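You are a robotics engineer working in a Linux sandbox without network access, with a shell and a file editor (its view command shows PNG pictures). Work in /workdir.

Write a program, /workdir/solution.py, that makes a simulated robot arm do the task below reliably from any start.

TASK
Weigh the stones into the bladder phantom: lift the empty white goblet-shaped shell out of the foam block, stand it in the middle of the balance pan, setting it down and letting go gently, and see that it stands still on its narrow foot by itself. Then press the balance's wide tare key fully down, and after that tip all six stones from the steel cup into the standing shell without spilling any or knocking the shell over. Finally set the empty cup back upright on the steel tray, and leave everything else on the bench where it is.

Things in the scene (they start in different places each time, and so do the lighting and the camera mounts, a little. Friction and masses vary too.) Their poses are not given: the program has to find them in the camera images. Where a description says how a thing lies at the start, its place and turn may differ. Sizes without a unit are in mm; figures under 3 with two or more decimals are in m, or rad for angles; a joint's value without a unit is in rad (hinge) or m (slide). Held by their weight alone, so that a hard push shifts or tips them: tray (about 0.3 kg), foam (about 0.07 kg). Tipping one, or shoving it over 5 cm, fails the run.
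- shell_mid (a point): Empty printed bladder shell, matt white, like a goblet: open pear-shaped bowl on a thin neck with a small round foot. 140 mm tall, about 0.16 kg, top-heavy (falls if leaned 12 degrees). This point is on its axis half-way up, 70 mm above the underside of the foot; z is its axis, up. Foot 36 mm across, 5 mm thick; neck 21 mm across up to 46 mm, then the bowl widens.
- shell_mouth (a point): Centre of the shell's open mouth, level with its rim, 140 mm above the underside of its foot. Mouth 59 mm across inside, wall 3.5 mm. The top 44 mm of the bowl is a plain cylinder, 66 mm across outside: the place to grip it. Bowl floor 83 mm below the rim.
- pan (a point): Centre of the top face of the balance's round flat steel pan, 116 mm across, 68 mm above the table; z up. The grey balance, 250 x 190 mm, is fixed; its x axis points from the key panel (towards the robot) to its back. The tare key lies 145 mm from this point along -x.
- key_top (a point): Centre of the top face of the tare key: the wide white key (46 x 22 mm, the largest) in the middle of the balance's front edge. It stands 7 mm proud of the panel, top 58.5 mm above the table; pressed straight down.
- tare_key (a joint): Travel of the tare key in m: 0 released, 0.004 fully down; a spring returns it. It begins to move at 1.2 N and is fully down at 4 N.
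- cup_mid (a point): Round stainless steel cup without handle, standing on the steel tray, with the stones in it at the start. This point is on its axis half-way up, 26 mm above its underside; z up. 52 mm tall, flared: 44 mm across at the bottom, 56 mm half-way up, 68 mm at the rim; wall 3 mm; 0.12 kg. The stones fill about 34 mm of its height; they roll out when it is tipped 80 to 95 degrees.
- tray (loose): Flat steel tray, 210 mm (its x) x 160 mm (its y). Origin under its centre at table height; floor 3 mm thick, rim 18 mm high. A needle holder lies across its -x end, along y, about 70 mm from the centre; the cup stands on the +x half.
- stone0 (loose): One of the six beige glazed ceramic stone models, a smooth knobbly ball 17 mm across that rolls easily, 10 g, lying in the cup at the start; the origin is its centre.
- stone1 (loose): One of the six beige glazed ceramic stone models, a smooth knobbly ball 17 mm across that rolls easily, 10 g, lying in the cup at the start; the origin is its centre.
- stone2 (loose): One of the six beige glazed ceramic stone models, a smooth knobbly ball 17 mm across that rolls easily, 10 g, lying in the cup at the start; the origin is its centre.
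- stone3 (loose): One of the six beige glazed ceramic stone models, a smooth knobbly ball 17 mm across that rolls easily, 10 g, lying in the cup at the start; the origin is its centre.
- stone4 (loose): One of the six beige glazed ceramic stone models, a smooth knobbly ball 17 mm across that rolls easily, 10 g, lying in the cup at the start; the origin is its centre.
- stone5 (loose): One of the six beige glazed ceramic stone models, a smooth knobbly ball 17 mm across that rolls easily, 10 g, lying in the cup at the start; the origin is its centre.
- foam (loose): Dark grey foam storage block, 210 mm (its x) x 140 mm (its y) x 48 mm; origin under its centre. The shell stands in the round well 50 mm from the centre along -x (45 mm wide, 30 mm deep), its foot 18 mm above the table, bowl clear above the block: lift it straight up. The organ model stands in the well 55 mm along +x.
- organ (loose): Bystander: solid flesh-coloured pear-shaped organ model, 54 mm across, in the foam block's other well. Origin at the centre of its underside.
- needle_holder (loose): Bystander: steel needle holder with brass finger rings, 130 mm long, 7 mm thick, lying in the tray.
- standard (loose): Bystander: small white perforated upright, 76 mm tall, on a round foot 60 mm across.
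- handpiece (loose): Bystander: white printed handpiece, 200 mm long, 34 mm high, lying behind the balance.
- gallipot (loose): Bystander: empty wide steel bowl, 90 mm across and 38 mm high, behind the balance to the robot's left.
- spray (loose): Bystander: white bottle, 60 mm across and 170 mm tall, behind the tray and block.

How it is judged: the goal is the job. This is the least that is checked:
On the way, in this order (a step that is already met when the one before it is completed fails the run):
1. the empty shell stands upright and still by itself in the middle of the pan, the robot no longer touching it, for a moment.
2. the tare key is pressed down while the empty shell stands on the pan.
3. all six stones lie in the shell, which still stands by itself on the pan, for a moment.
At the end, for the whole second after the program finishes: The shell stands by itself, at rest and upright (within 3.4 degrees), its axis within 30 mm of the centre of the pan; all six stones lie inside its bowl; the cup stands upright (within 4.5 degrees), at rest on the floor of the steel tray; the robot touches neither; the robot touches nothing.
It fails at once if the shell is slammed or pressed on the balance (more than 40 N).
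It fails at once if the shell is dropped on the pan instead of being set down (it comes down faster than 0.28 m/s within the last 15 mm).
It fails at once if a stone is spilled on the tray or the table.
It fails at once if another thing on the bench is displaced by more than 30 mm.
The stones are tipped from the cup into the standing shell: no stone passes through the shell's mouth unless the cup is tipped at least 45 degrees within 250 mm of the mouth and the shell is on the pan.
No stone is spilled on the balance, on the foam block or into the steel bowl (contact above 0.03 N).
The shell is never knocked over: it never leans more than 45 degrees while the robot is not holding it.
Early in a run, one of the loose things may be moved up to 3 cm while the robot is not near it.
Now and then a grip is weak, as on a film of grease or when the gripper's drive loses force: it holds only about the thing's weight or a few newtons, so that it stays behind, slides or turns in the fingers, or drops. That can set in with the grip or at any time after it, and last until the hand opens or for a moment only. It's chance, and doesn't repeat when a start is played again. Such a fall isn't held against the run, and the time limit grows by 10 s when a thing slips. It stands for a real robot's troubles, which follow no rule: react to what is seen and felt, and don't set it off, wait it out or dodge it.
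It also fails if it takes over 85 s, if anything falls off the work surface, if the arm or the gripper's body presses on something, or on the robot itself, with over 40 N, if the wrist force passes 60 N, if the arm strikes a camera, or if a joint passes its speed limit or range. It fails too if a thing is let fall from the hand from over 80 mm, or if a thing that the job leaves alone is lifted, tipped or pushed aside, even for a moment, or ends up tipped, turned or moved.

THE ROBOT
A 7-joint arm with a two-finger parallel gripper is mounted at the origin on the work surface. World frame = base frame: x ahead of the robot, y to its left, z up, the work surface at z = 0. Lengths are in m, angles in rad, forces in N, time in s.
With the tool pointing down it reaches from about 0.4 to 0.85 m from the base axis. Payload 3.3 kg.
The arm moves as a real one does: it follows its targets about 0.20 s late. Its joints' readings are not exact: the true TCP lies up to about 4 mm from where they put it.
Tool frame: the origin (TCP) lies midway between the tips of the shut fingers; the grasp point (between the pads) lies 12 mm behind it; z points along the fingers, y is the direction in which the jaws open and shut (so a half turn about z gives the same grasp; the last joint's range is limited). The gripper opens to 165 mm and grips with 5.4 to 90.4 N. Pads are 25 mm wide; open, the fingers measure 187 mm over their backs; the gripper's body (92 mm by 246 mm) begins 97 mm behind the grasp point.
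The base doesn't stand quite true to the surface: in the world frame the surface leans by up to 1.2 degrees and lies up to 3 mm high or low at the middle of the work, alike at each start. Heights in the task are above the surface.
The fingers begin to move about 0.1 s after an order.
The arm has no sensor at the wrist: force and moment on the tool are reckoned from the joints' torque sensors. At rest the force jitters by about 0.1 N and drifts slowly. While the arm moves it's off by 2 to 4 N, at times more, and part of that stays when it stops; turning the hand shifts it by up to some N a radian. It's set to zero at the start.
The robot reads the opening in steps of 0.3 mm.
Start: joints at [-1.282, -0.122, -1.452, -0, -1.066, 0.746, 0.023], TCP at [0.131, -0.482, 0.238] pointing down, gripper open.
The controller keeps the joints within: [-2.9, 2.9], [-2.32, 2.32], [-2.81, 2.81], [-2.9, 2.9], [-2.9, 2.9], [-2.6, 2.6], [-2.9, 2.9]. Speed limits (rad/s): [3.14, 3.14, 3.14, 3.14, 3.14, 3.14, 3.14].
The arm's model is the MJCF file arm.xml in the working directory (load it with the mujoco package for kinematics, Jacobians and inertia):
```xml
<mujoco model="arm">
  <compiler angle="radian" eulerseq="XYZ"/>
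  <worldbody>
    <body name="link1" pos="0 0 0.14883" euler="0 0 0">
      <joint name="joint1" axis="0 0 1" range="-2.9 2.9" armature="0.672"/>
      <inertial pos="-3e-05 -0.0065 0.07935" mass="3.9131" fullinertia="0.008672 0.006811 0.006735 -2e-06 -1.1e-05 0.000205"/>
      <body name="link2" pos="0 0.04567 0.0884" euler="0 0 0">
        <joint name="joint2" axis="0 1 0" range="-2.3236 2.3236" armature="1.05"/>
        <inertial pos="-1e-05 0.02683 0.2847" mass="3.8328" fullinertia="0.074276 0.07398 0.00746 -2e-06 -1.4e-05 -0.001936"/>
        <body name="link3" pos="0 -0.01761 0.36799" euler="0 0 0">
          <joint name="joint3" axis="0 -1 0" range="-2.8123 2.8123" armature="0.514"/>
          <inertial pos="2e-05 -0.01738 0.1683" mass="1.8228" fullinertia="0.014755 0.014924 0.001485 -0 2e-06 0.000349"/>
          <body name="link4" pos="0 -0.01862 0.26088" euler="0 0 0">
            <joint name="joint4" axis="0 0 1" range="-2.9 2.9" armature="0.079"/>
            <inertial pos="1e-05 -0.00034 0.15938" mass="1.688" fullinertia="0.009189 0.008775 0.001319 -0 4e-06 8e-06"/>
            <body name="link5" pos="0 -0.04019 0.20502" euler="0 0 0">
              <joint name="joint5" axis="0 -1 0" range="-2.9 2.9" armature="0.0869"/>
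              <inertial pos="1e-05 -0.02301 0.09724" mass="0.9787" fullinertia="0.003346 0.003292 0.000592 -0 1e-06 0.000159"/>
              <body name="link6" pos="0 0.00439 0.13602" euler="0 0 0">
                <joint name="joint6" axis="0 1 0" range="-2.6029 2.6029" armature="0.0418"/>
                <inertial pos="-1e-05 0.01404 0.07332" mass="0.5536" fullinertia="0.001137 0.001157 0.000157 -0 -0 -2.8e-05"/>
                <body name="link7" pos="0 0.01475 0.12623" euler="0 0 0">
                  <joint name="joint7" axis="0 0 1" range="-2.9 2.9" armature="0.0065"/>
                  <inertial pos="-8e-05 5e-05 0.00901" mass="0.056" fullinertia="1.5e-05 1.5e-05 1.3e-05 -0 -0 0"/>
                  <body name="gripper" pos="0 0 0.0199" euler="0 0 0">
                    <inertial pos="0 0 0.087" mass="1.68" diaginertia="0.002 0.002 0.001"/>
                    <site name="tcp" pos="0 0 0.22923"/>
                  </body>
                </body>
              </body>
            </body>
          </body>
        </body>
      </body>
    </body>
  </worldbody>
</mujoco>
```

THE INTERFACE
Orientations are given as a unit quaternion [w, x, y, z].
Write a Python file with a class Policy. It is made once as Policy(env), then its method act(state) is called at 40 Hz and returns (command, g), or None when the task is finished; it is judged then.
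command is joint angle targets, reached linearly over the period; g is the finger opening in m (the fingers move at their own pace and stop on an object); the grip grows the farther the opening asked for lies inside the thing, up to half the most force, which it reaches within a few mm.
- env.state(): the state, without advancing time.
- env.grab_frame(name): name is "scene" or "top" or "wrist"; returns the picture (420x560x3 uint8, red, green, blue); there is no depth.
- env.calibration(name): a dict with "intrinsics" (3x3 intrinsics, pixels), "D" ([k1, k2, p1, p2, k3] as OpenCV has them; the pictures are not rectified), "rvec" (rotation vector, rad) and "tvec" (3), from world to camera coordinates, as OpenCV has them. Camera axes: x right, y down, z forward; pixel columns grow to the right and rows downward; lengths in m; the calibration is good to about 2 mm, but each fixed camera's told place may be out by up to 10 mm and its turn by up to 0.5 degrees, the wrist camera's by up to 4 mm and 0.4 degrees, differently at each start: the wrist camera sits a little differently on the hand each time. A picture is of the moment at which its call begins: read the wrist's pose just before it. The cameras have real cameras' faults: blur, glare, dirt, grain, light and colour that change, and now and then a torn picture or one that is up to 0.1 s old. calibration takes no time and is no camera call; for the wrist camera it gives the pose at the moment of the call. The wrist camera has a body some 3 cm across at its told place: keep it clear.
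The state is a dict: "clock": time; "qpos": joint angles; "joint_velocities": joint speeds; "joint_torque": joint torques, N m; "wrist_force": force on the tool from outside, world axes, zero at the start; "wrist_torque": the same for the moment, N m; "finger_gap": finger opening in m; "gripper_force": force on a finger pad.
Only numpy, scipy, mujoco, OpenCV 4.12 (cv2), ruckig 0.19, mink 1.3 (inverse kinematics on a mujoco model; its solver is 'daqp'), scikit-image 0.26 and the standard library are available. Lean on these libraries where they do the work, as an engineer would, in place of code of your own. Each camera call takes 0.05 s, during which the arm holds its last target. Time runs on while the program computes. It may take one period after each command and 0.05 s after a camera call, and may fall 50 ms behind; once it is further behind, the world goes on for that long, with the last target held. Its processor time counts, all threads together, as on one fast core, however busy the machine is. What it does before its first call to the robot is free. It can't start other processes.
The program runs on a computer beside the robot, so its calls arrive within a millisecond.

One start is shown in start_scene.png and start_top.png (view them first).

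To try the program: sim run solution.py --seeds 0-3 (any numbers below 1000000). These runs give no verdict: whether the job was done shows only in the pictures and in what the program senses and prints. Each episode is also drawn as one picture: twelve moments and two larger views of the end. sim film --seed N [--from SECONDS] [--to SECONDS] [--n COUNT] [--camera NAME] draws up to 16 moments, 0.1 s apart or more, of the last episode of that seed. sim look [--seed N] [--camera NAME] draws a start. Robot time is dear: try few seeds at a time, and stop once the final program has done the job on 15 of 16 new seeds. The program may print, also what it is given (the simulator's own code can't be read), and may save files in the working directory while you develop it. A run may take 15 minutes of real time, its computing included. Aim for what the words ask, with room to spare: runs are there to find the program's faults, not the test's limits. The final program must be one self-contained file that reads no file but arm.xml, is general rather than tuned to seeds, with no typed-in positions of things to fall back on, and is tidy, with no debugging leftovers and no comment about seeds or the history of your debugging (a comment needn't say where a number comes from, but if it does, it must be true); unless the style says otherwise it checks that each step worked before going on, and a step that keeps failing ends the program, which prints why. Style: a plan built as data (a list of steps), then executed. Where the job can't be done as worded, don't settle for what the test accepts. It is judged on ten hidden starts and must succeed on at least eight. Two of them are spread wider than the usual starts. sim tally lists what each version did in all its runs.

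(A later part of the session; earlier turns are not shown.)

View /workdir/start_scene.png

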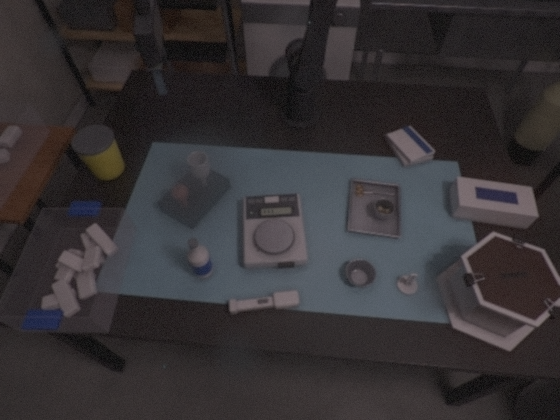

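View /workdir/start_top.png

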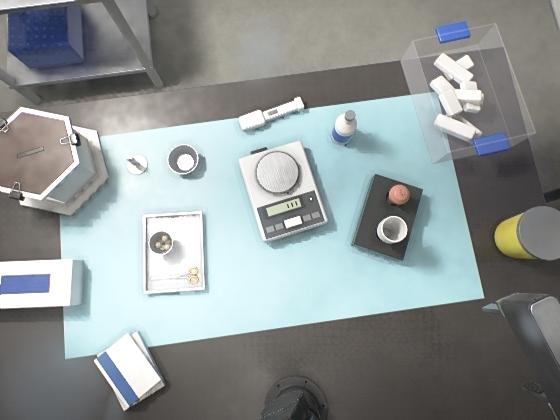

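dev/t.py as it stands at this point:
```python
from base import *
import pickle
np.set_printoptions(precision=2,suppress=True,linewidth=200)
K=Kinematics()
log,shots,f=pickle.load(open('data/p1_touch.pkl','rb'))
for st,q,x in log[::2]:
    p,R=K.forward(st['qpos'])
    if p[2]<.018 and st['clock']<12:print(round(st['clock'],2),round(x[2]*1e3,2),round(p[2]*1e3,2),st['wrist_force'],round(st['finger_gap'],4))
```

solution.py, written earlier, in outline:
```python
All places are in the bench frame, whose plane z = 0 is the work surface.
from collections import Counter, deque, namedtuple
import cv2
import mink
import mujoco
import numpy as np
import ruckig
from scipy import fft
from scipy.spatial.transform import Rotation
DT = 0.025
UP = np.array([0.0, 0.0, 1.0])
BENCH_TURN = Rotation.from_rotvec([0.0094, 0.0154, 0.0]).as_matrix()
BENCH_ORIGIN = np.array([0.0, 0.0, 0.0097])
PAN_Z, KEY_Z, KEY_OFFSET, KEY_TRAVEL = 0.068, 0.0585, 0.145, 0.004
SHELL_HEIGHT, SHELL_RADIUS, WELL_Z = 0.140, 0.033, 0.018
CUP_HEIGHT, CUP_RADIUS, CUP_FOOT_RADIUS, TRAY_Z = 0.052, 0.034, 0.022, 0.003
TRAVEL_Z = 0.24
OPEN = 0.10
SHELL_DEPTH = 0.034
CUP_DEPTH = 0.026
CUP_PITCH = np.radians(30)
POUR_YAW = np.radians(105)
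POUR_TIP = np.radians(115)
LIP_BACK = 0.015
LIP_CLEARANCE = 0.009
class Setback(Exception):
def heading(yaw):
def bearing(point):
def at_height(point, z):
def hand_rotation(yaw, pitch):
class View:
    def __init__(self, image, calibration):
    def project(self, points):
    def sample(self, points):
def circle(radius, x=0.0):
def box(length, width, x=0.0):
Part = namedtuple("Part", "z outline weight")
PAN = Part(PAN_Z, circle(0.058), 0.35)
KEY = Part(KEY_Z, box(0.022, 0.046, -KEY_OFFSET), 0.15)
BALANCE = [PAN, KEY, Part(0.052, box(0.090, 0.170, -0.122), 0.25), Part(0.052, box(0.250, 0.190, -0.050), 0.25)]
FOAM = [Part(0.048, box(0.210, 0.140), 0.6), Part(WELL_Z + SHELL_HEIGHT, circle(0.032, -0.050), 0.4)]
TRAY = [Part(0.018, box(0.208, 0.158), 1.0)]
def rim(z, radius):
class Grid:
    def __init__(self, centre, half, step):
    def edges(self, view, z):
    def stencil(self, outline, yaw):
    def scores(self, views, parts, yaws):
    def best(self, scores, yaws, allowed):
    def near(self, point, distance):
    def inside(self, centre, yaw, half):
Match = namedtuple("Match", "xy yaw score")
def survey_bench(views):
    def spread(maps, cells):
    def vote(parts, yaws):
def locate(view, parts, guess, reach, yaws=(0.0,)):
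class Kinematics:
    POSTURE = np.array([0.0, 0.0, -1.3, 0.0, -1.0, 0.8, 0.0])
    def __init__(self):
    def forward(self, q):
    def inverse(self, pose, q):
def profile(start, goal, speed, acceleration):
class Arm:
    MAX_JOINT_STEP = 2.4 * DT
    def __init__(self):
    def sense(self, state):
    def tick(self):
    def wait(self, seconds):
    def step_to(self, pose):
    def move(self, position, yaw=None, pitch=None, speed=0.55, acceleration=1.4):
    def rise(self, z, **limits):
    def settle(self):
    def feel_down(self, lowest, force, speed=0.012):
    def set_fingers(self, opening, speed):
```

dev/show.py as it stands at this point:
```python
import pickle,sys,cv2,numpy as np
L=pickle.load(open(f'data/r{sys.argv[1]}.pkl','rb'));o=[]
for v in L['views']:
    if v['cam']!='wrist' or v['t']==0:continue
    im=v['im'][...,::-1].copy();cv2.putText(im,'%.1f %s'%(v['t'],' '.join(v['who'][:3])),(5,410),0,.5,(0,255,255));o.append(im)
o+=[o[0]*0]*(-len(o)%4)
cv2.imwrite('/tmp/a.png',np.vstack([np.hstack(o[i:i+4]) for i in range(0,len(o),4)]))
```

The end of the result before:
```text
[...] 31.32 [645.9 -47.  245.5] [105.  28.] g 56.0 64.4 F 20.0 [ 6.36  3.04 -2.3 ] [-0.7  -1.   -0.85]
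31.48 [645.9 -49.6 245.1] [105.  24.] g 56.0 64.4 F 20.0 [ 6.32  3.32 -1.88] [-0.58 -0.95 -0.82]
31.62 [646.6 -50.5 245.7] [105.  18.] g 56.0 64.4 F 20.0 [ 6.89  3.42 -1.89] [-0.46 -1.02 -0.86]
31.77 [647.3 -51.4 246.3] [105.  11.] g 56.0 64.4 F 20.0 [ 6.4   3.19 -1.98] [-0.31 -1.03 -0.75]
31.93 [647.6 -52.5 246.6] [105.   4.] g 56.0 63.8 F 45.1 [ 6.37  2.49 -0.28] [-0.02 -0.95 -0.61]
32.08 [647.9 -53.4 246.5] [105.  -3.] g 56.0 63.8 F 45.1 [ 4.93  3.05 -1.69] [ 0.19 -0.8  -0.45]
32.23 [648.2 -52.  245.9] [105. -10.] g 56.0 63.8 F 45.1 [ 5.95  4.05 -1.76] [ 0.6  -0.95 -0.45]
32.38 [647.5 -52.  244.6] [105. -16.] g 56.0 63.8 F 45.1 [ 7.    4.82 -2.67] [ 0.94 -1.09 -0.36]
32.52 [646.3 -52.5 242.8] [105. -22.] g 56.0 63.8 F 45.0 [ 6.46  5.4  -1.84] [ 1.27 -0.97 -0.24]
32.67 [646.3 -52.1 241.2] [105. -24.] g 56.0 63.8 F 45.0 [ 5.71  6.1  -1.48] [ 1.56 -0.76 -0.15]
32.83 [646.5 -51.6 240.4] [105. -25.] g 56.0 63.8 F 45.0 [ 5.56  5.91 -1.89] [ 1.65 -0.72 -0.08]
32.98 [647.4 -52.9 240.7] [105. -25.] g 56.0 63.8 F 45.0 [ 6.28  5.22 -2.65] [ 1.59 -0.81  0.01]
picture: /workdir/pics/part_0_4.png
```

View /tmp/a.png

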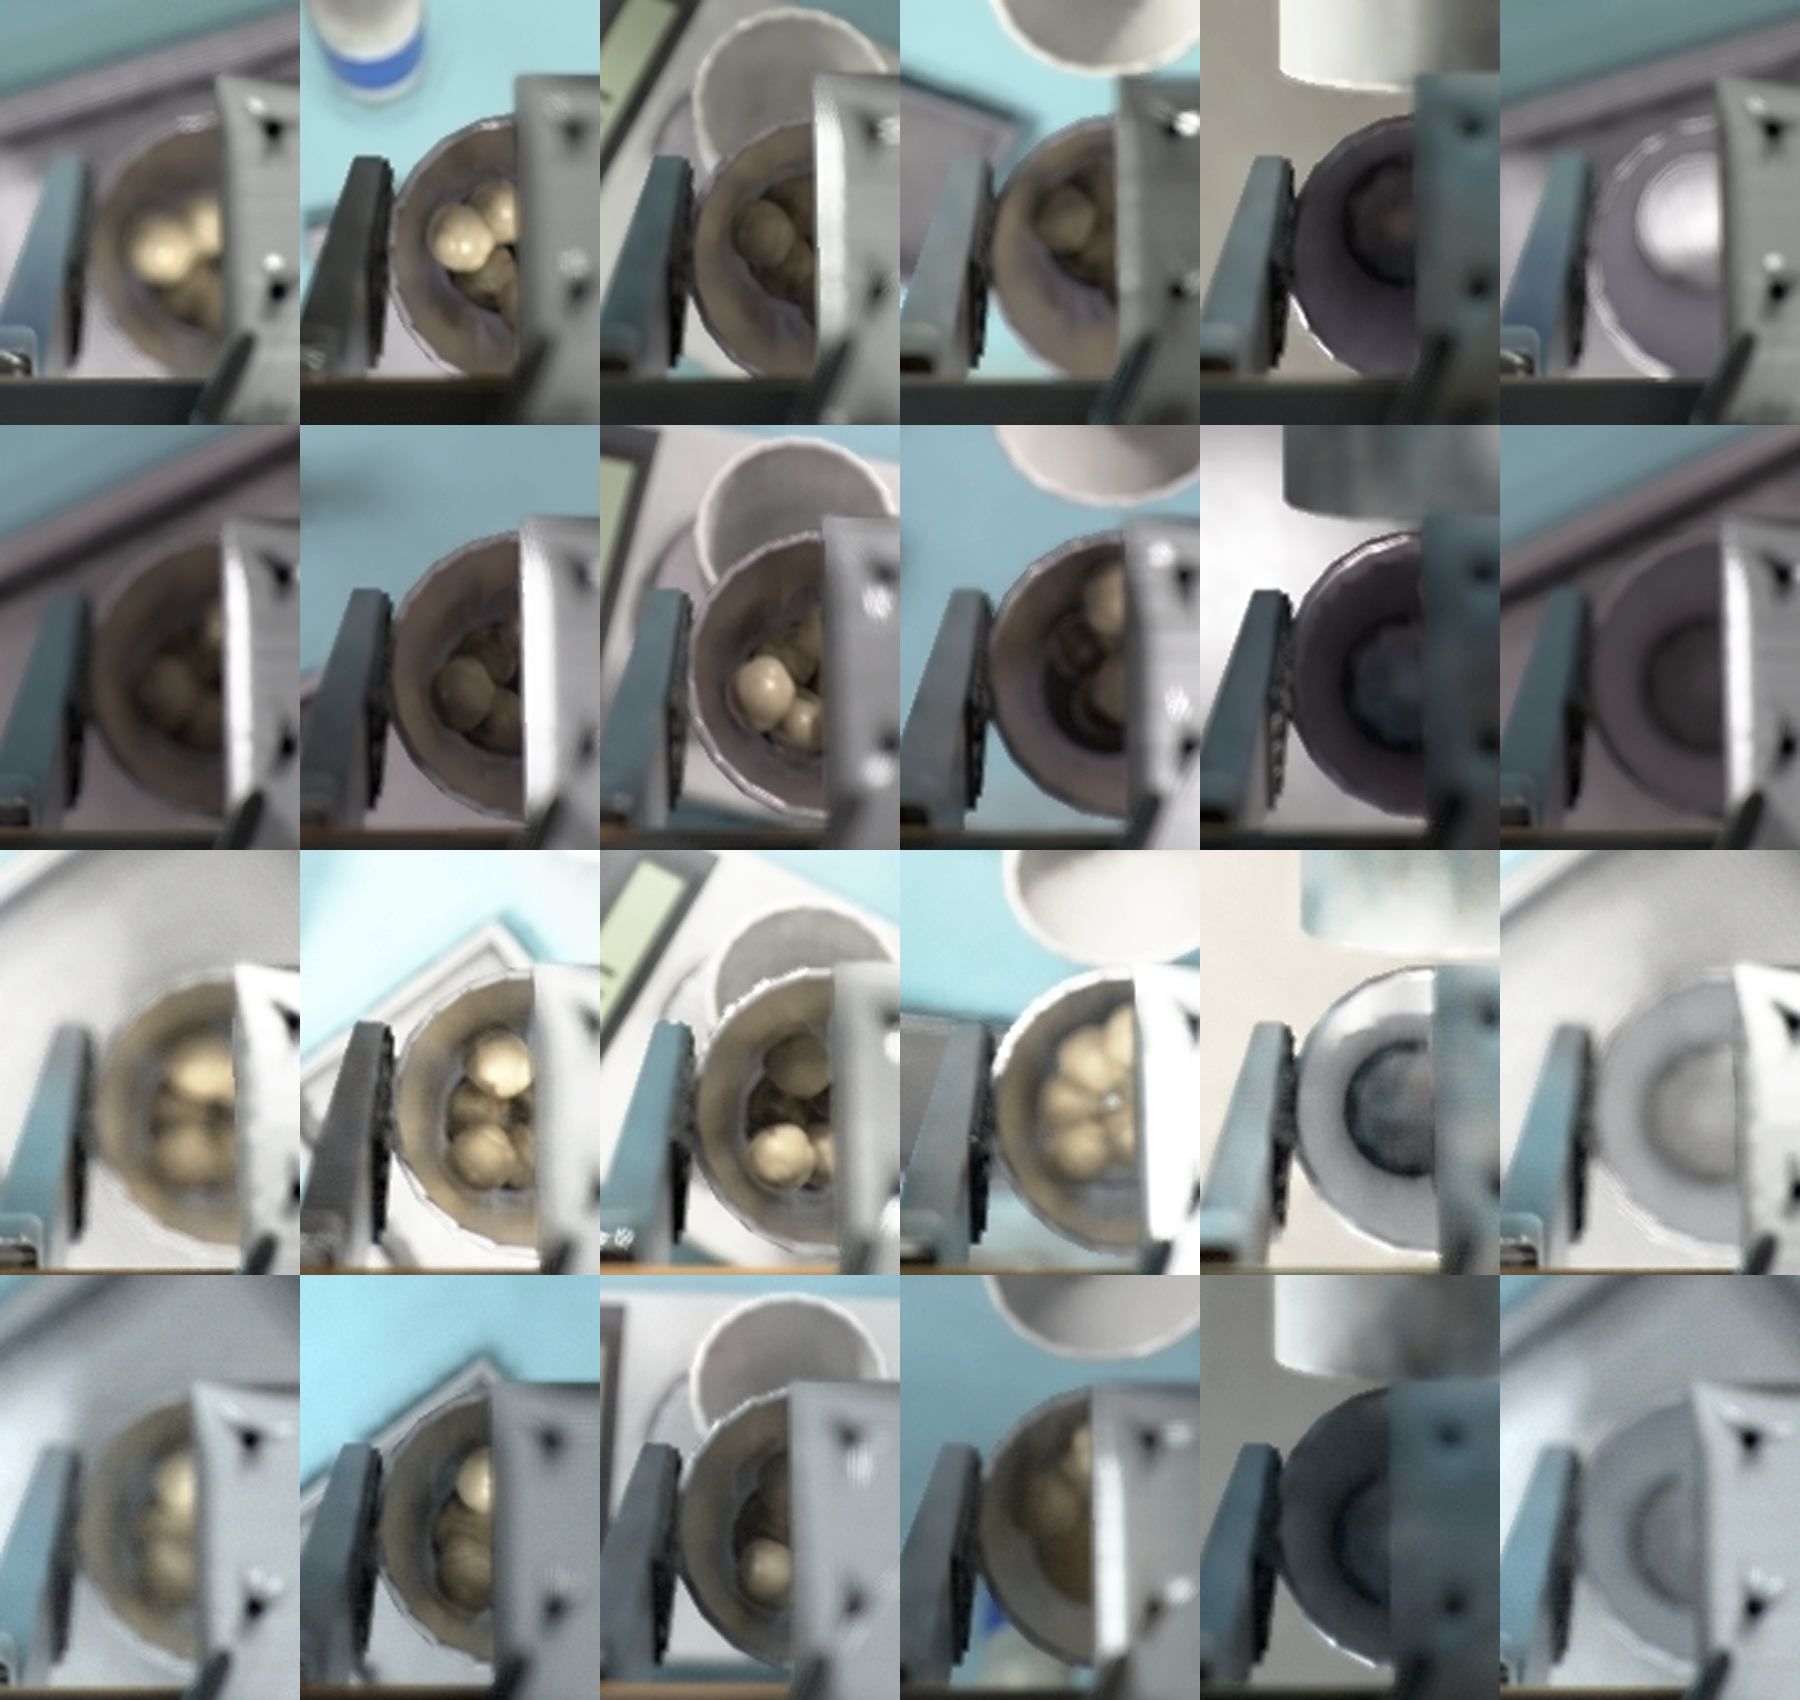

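```bash
cd /workdir; cat > dev/poursim.py <<'E'
import mujoco,numpy as np,sys
from multiprocessing import Pool
from scipy.spatial.transform import Rotation as Ro
def build(rng):
    g='';N=18;fl=np.arctan2(12,52);mu=rng.uniform(.25,.7);roll=rng.choice([1e-5,1e-4,3e-4])
    off=rng.uniform(0,1)
    for i in range(N):
        a=2*np.pi*(i+off)/N;q=Ro.from_euler('ZY',[a,fl]).as_quat(scalar_first=True)
        g+=f'<geom type="box" size=".0015 .006 .0267" pos="{.0265*np.cos(a)} {.0265*np.sin(a)} -.026" quat="{q[0]} {q[1]} {q[2]} {q[3]}"/>'
    g+='<geom type="cylinder" size=".022 .0015" pos="0 0 -.0505"/>'
    s='';kn=rng.uniform(.0003,.0012)
    for i in range(6):
        a=i*2.09+(i//3)*1.05+off*6;k=''
        for j in range(4):
            v=rng.normal(size=3);v*=(.004+kn)/np.linalg.norm(v);k+=f'<geom size=".004" pos="{v[0]} {v[1]} {v[2]}" mass="0"/>'
        s+=f'<body pos="{.0105*np.cos(a)} {.0105*np.sin(a)} {-.039+.017*(i//3)}"><freejoint/><geom size=".008" mass=".01"/>{k}</body>'
    return mujoco.MjModel.from_xml_string(f'<mujoco><option timestep=".001" cone="elliptic"/><default><geom condim="6" friction="{mu} .001 {roll}" solref=".005 1"/></default><worldbody><body><joint type="hinge" axis="0 1 0" armature="10"/>{g}</body>{s}</worldbody></mujoco>')
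def run(a):
    seed,w=a;rng=np.random.default_rng(seed);m=build(rng);d=mujoco.MjData(m);out={};T=0
    while d.qpos[0]<np.radians(125):
        v=0 if d.time<.5 else .8 if d.qpos[0]<np.radians(55) else w
        d.qvel[0]+=np.clip(v-d.qvel[0],-.003,.003);mujoco.mj_step(m,d)
        for i in range(6):
            p=d.qpos[1+7*i:4+7*i]
            if i not in out and p[2]<-.043 and p[0]>-.02 and d.qpos[0]>.9 and d.qvel[3+6*i]<-.2:out[i]=np.r_[d.qpos[0],p,d.qvel[1+6*i:4+6*i]]
        if len(out)==6:break
    return list(out.values())
if __name__=='__main__':
  np.set_printoptions(precision=1,suppress=True)
  for w in [.15,.25,.45]:
    with Pool(4) as P:R=P.map(run,[(s,w) for s in range(60)])
    R=np.array(sum(R,[]));print('w',w,len(R),'tip',np.percentile(np.degrees(R[:,0]),[0,5,50,95,100]),'vx',np.percentile(R[:,4]*100,[0,50,100]))
    for h in [.043,.05,.058]:
        vz=-R[:,6];t=(-vz+np.sqrt(vz**2+2*9.81*np.maximum(h+R[:,3],0)))/9.81
        x=R[:,1]+R[:,4]*t;y=R[:,2]+R[:,5]*t;xl=x-.034*np.cos(R[:,0])
        print(' h',h,'x-pivot',np.percentile(x*1e3,[0,2,50,98,100]),'x-lip',np.percentile(xl*1e3,[0,2,50,98,100]),'|y|',np.percentile(abs(y)*1e3,[50,98,100]))
E
time python dev/poursim.py
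```

```text
w 0.15 360 tip [77.7 81.5 86.4 93.9 99.6] vx [12.9 22.4 39.3]
 h 0.043 x-pivot [10.7 14.2 18.3 22.6 34.1] x-lip [12.2 12.6 16.1 23.5 35.1] |y| [ 4.8 14.7 23.2]
 h 0.05 x-pivot [12.7 16.  20.4 25.7 36.6] x-lip [13.6 13.9 18.2 27.3 37.7] |y| [ 4.9 15.1 24.7]
 h 0.058 x-pivot [14.7 17.8 22.6 29.1 39.5] x-lip [14.9 15.4 20.6 31.1 40.5] |y| [ 5.  16.3 26.3]
w 0.25 360 tip [ 76.1  82.8  88.6  97.4 101.8] vx [13.  24.3 41. ]
 h 0.043 x-pivot [10.7 14.  17.9 22.3 26.4] x-lip [12.5 12.8 17.1 25.  28.1] |y| [ 4.2 15.5 18.8]
 h 0.05 x-pivot [12.6 15.7 20.  25.3 28.6] x-lip [13.9 14.2 19.5 28.4 31.4] |y| [ 4.5 16.1 20. ]
 h 0.058 x-pivot [14.8 17.6 22.5 28.8 31.9] x-lip [15.3 15.7 22.  32.  35.1] |y| [ 4.5 16.3 21.6]
w 0.45 360 tip [ 74.3  85.7  92.8 101.9 105. ] vx [12.7 27.4 45.5]
 h 0.043 x-pivot [ 8.4 12.9 17.1 21.9 35.4] x-lip [12.3 13.  19.3 26.2 39.7] |y| [ 5.2 15.7 20.7]
 h 0.05 x-pivot [ 9.9 15.1 19.6 24.9 38.7] x-lip [13.6 14.5 22.  29.6 43. ] |y| [ 5.3 15.9 22.1]
 h 0.058 x-pivot [11.6 16.9 22.3 28.7 42.2] x-lip [14.9 15.9 24.7 33.4 46.5] |y| [ 5.3 16.3 23.5]

real	0m23.669s
user	1m26.978s
sys	0m0.218s
```

```bash
cd /workdir; cat > dev/lib.py <<'E'
import sys,pickle,glob,re;sys.path.insert(0,'/workdir')
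from solution import *
import solution as S
np.set_printoptions(precision=1,suppress=True,linewidth=200)
def mk(v):
    w=View.__new__(View);w.image=v['im'].astype('f4');w.K,w.D,w.R,w.eye=v['K'],v['D'],v['R'],v['eye'];return w
def load(s):return pickle.load(open(f'/workdir/data/r{s}.pkl','rb'))
def seeds():return sorted(int(re.findall(r'r(\d+)\.pkl',f)[0]) for f in glob.glob('/workdir/data/r[0-9]*.pkl'))
def patch(view,c,half=.05,step=.0004):
    a=np.arange(-half,half,step);X,Y=np.meshgrid(a,a,indexing='ij')
    return view.sample(np.dstack([X+c[0],Y+c[1],X*0+c[2]]))[...,::-1].clip(0,255).astype('u1')
E
cat > dev/t.py <<'E'
from lib import *
rows=[]
for s in seeds():
    V=[v for v in load(s)['views'] if 'find_rim' in v['who']];J=V[-1]['job'];o=[]
    for v,c in zip(V,[J['shell'],J['pan']+.14*UP,J['cup'],J['cup'],J['pan']+.14*UP]):
        p=patch(mk(v),c).copy()
        for a in np.arange(0,6.28,.3):cv2.circle(p,(int(125+82.5*np.cos(a)),int(125+82.5*np.sin(a))),1,(0,0,255),-1)
        o.append(p)
    rows.append(np.vstack(o))
cv2.imwrite('/tmp/a.png',np.hstack(rows))
E
python dev/t.py
```

View /tmp/a.png

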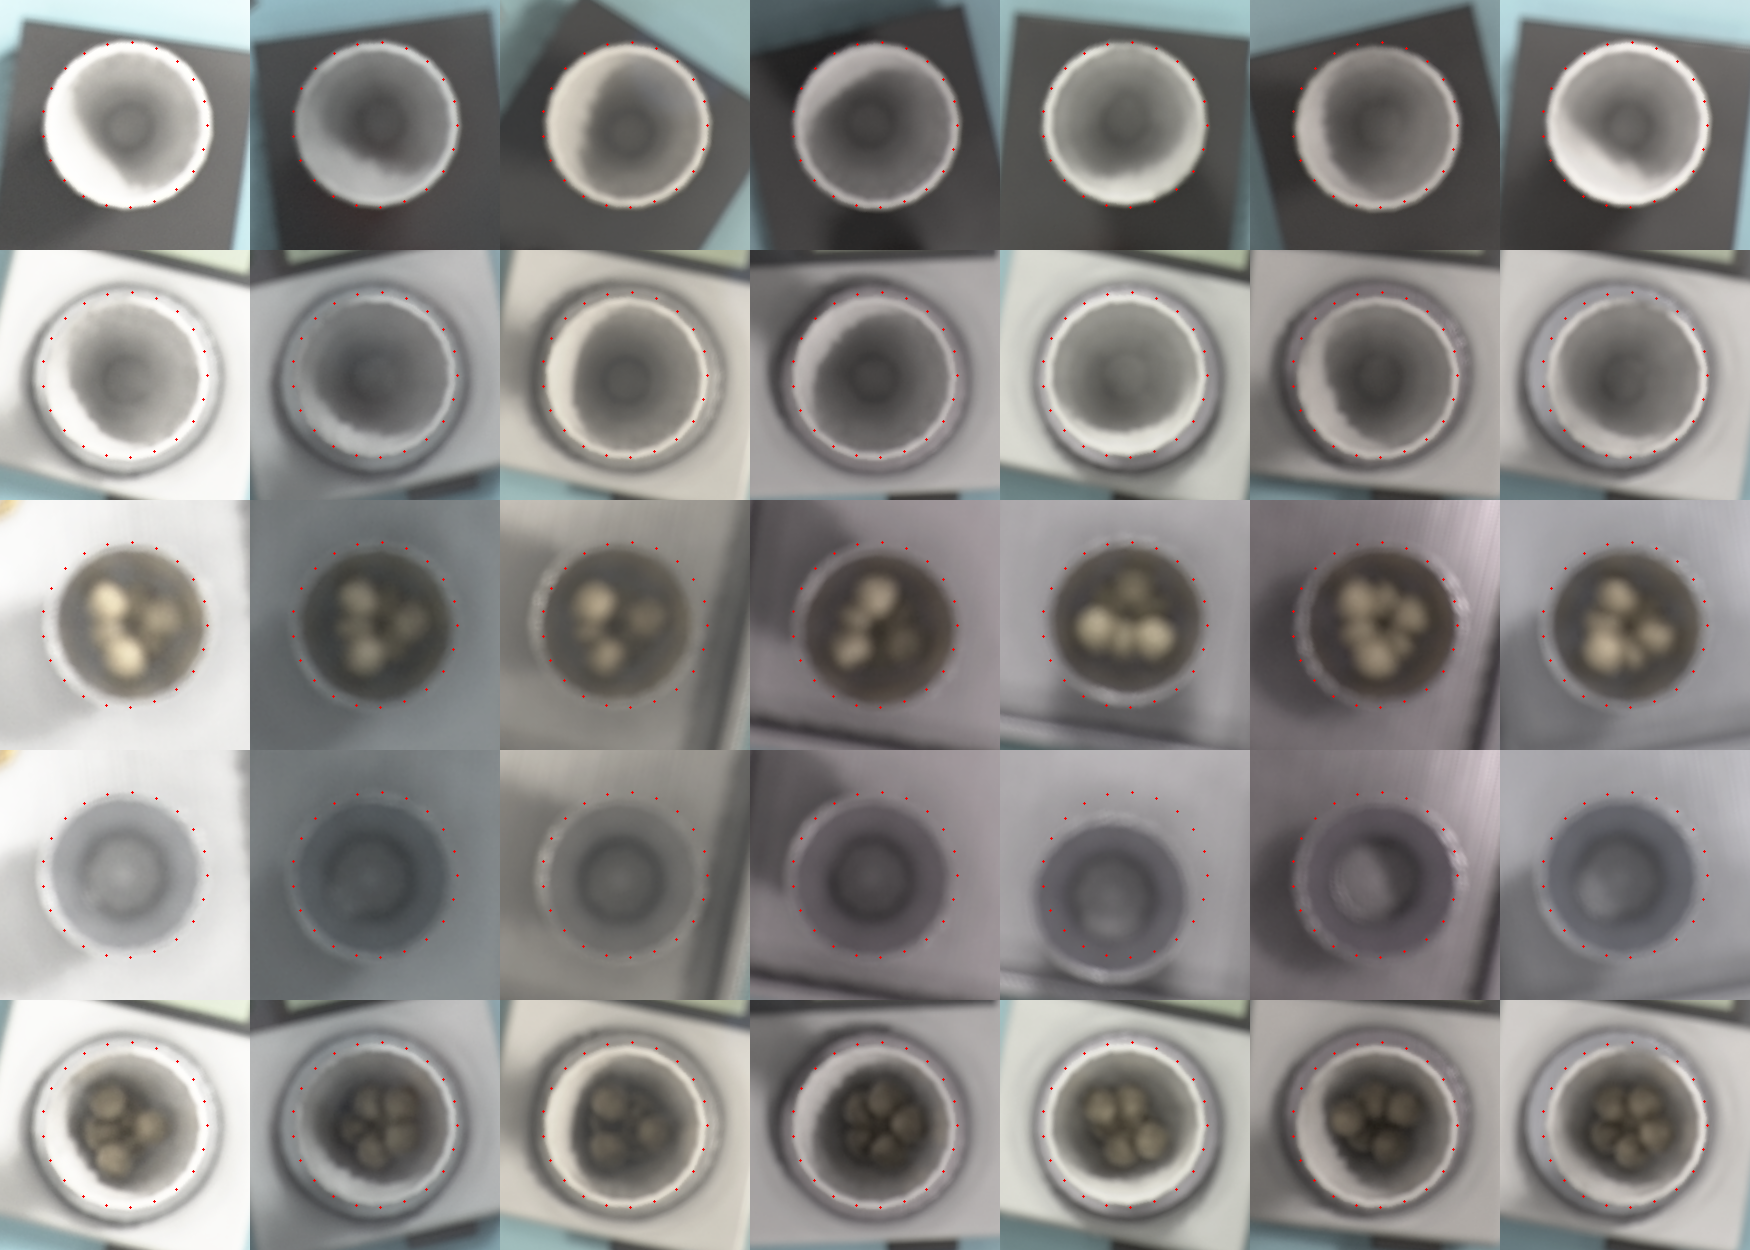

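```bash
cd /workdir; cat > dev/t.py <<'E'
from lib import *
import time
def find_ring(view,guess,edges,reach):
    grid=Grid(guess,(reach+.045,)*2,.001)
    flat=cv2.GaussianBlur(view.sample(np.dstack([grid.xy,np.full(grid.shape,guess[2])])).mean(-1),(0,0),.7)
    g=cv2.Sobel(flat,-1,0,1)+1j*cv2.Sobel(flat,-1,1,0);p=np.abs(g)**2
    F=fft.fft2(g/np.sqrt(p+.5*cv2.blur(p,(15,15))+4*np.median(p)+1))
    k=np.zeros(grid.shape,complex)
    for r,w in edges:
        o=circle(r);cell=np.rint(o[:,:2]/.001).astype(int)%grid.shape
        np.add.at(k,tuple(cell.T),w*np.exp(1j*o[:,2])/len(o))
    sc=fft.ifft2(F*fft.fft2(k).conj()).real*grid.near(guess,reach)
    i=np.unravel_index(sc.argmax(),sc.shape)
    return grid.xy[i],sc[i],(sc*~grid.near(grid.xy[i],.005)).max()
def yellow(view,c,depth):
    a=np.arange(-.04,.04,.001);X,Y=np.meshgrid(a,a,indexing='ij');r=np.hypot(X,Y)
    im=cv2.GaussianBlur(view.sample(np.dstack([X+c[0],Y+c[1],X*0+c[2]])),(0,0),2)+5
    y=np.log(im[...,0]/im[...,2])
    return y[r<.018].max()-np.median(y[(r>.029)&(r<.033)])
SH=[(.029,.5),(.033,-.5)];CU=[(.030,.75),(.034,-.25)]
def inhand(v):
    view=mk(v);A,p=v['axes'],v['tcp']
    im=cv2.GaussianBlur(view.image,(0,0),.8);gx,gy=cv2.Sobel(im,-1,1,0),cv2.Sobel(im,-1,0,1)
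    xx,yy,xy=(gx*gx).sum(-1),(gy*gy).sum(-1),(gx*gy).sum(-1);P=xx+yy
    f=(xx-yy+2j*xy)/(P+cv2.blur(P,(15,15))+4*np.median(P)+1)
    fw,up=np.array([-np.cos(CUP_PITCH),0,np.sin(CUP_PITCH)]),np.array([-np.sin(CUP_PITCH),0,-np.cos(CUP_PITCH)])
    H=np.stack(np.meshgrid(np.arange(-.008,.0121,.001),np.arange(-.002,.0021,.001),np.arange(0,.021,.005),np.radians(np.arange(0,61,10)),indexing='ij'),-1).reshape(-1,4)
    a=np.radians(np.r_[-66:-15:4,18:67:4]);a=np.stack([a,a+.02],-1)
    c=np.array([0,0,-CUP_DEPTH])+H[:,:1]*fw+H[:,1:2]*[0,1,0]-H[:,2:3]*up
    e=np.cos(H[:,3:])*fw+np.sin(H[:,3:])*up;sc=0
    for r in(.0335,.0305):
        pts=c[:,None,None]+r*(np.sin(a)[None,...,None]*e[:,None,None]+np.cos(a)[None,...,None]*np.array([0,1,0]))
        uv=view.project(pts@A.T+p);t=uv[:,:,1]-uv[:,:,0];t=t[...,0]+1j*t[...,1];ij=np.rint(uv[:,:,0]).astype(int)
        sc=sc+(f[ij[...,1],ij[...,0]]*-(t.conj()/abs(t))**2).real.mean(1)/2
    i=sc.argmax();ok=(H[:,2]<.006)&(H[:,3]<.2)
    return '(%3d %2d %2d %2d %.2f %.2f)'%(*np.rint(H[i,:3]*1e3),np.rint(np.degrees(H[i,3])),sc[i],sc[ok].max())
for s in seeds():
    L=load(s);V=[v for v in L['views'] if 'find_rim' in v['who']];J=V[-1]['job'];o=[]
    for v,c,e in zip(V,[J['shell'],J['pan']+.14*UP,J['cup'],J['cup'],J['pan']+.14*UP],[SH,SH,CU,CU,SH]):
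        xy,a,b=find_ring(mk(v),c,e,.055);o.append('%s %.2f/%.2f y%.2f'%((xy-c[:2])*1e3,a,b,yellow(mk(v),np.r_[xy,c[2]],0)))
    print(s,' | '.join(o))
for s in seeds():
    V=[v for v in load(s)['views'] if v['cam']=='wrist'];t=time.time()
    print(s,*[inhand(v) for v in V[9:15]],round(time.time()-t,2))
E
python dev/t.py
```

```text
0 [0. 1.] 0.73/0.13 y0.03 | [0. 1.] 0.65/0.16 y0.03 | [-1.  2.] 0.64/0.36 y0.19 | [-1.  0.] 0.62/0.30 y0.01 | [0. 0.] 0.64/0.27 y0.20
1 [-1.  1.] 0.77/0.09 y0.04 | [-1.  0.] 0.64/0.15 y0.02 | [0. 0.] 0.63/0.34 y0.20 | [ 1. -1.] 0.61/0.27 y0.02 | [-2.  0.] 0.66/0.19 y0.18
2 [0. 1.] 0.79/0.12 y0.01 | [1. 1.] 0.75/0.23 y-0.01 | [ 0. -4.] 0.66/0.41 y0.16 | [ 2. -2.] 0.64/0.26 y-0.01 | [1. 0.] 0.78/0.24 y0.10
3 [1. 1.] 0.82/0.11 y0.01 | [1. 0.] 0.80/0.25 y0.01 | [2. 2.] 0.64/0.36 y0.19 | [ 2. -1.] 0.63/0.30 y0.00 | [1. 0.] 0.81/0.18 y0.20
4 [-1. -1.] 0.71/0.09 y0.01 | [-1.  0.] 0.79/0.14 y0.02 | [-3.  1.] 0.64/0.41 y0.22 | [ 8. -6.] 0.65/0.30 y0.01 | [-1. -1.] 0.79/0.20 y0.22
5 [1. 1.] 0.75/0.09 y0.00 | [1. 2.] 0.75/0.15 y0.01 | [-1.  3.] 0.66/0.35 y0.22 | [2. 3.] 0.64/0.20 y0.02 | [0. 1.] 0.79/0.16 y0.19
10 [-1.  1.] 0.78/0.11 y0.01 | [0. 1.] 0.71/0.19 y0.02 | [1. 1.] 0.63/0.46 y0.26 | [ 1. -1.] 0.63/0.39 y0.01 | [-1.  1.] 0.70/0.24 y0.23
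0 (  2 -2 15  0 0.37 0.34) ( -1 -1  0 10 0.36 0.36) (  0 -1  0  0 0.45 0.45) (  0 -1  0  0 0.52 0.52) (  1 -1  5  0 0.43 0.43) (  2 -1 15  0 0.30 0.30) 0.46
1 (  4  0 20  0 0.39 0.36) (  1  0  0  0 0.44 0.44) (  1  0  0 10 0.42 0.42) (  2  0  5  0 0.52 0.52) (  2 -1  0  0 0.35 0.35) (  4  0 15  0 0.33 0.32) 0.44
2 (  3  1  0 10 0.42 0.42) (  3  1  0 10 0.43 0.43) (  4  2  5  0 0.49 0.49) (  3  1  0 10 0.50 0.50) (  4  2  5 10 0.37 0.37) (  3  2  5 10 0.47 0.47) 0.46
3 (  7 -2 10 40 0.43 0.43) (  1  0  0  0 0.45 0.45) (  1  0  5 10 0.53 0.53) (  1 -1  0  0 0.48 0.48) (  1 -1  0  0 0.43 0.43) (  1  0  5 10 0.50 0.50) 0.43
4 (  2 -1 10 20 0.38 0.37) ( -1 -1  0 10 0.45 0.45) ( -3  1 15 10 0.33 0.31) (  0  0 15 10 0.39 0.37) ( -1  0  5  0 0.38 0.38) (  0  0 15 10 0.42 0.41) 0.43
5 (  2  1  0 10 0.41 0.41) (  3  2  5  0 0.44 0.44) (  3  2  5  0 0.40 0.40) (  8 -1 10 40 0.47 0.44) (  3  1  5 10 0.38 0.38) (  2  1  0 10 0.50 0.50) 0.42
10 ( -4 -2 15 40 0.34 0.33) (  9 -2 20 40 0.39 0.36) (  2 -1  0  0 0.41 0.41) (  3 -1  5  0 0.46 0.46) (  3 -1 10 10 0.35 0.34) ( -7 -1 20 50 0.31 0.23) 0.43
```

```bash
cd /workdir; python - <<'E'
s=open('dev/poursim.py').read()
s=s[:s.index('def run')].replace('def build(rng):','def build(rng,cx,cy,h,damp):').replace("    return mujoco","""    for i in range(20):
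        a=2*np.pi*i/20;s+=f'<geom type="box" size=".00175 .0053 .04" pos="{cx+.03125*np.cos(a)} {cy+.03125*np.sin(a)} {-h-.04}" euler="0 0 {np.degrees(a)}" />'
    s+=f'<geom type="cylinder" size=".033 .01" pos="{cx} {cy} {-h-.09}"/>'
    return mujoco""").replace('.005 1','.006 {damp}').replace('<body><joint type="hinge"','<body><joint type="hinge"')
s+='''
def run(a):
    seed,cx,h,damp=a;rng=np.random.default_rng(seed);cx=cx+rng.uniform(-.005,.005);cy=rng.uniform(-.005,.005);m=build(rng,cx,cy,h,damp);d=mujoco.MjData(m)
    m.geom_contype[:19]=2;m.geom_conaffinity[:19]=2;m.geom_contype[:]=1;m.geom_conaffinity[:]=1
    for i in range(m.ngeom):
        if m.geom_bodyid[i]<2:m.geom_conaffinity[i]=0
    while d.qpos[0]<np.radians(112):
        v=0 if d.time<.4 else .8 if d.qpos[0]<np.radians(60) else .25
        d.qvel[0]+=np.clip(v-d.qvel[0],-.003,.003);mujoco.mj_step(m,d)
    p=d.qpos[1:].reshape(6,7)
    return (np.hypot(p[:,0]-cx,p[:,1]-cy)>.03).any()
if __name__=='__main__':
  with Pool(4) as P:
    for damp in [1,.35]:
      for h,cx in [(.047,.019),(.06,.023),(.047,.009),(.06,.013),(.047,.029),(.06,.033)]:
        print(damp,h,cx,sum(P.map(run,[(s,cx,h,damp) for s in range(120)])),flush=True)
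'''
open('dev/poursim2.py','w').write(s)
E
time python dev/poursim2.py
```

```text
1 0.047 0.019 0
1 0.06 0.023 1
1 0.047 0.009 0
1 0.06 0.013 3
1 0.047 0.029 0
1 0.06 0.033 1
0.35 0.047 0.019 0
0.35 0.06 0.023 2
0.35 0.047 0.009 2
0.35 0.06 0.013 4
0.35 0.047 0.029 0
0.35 0.06 0.033 1

real	3m21.634s
user	12m21.649s
sys	0m0.260s
```

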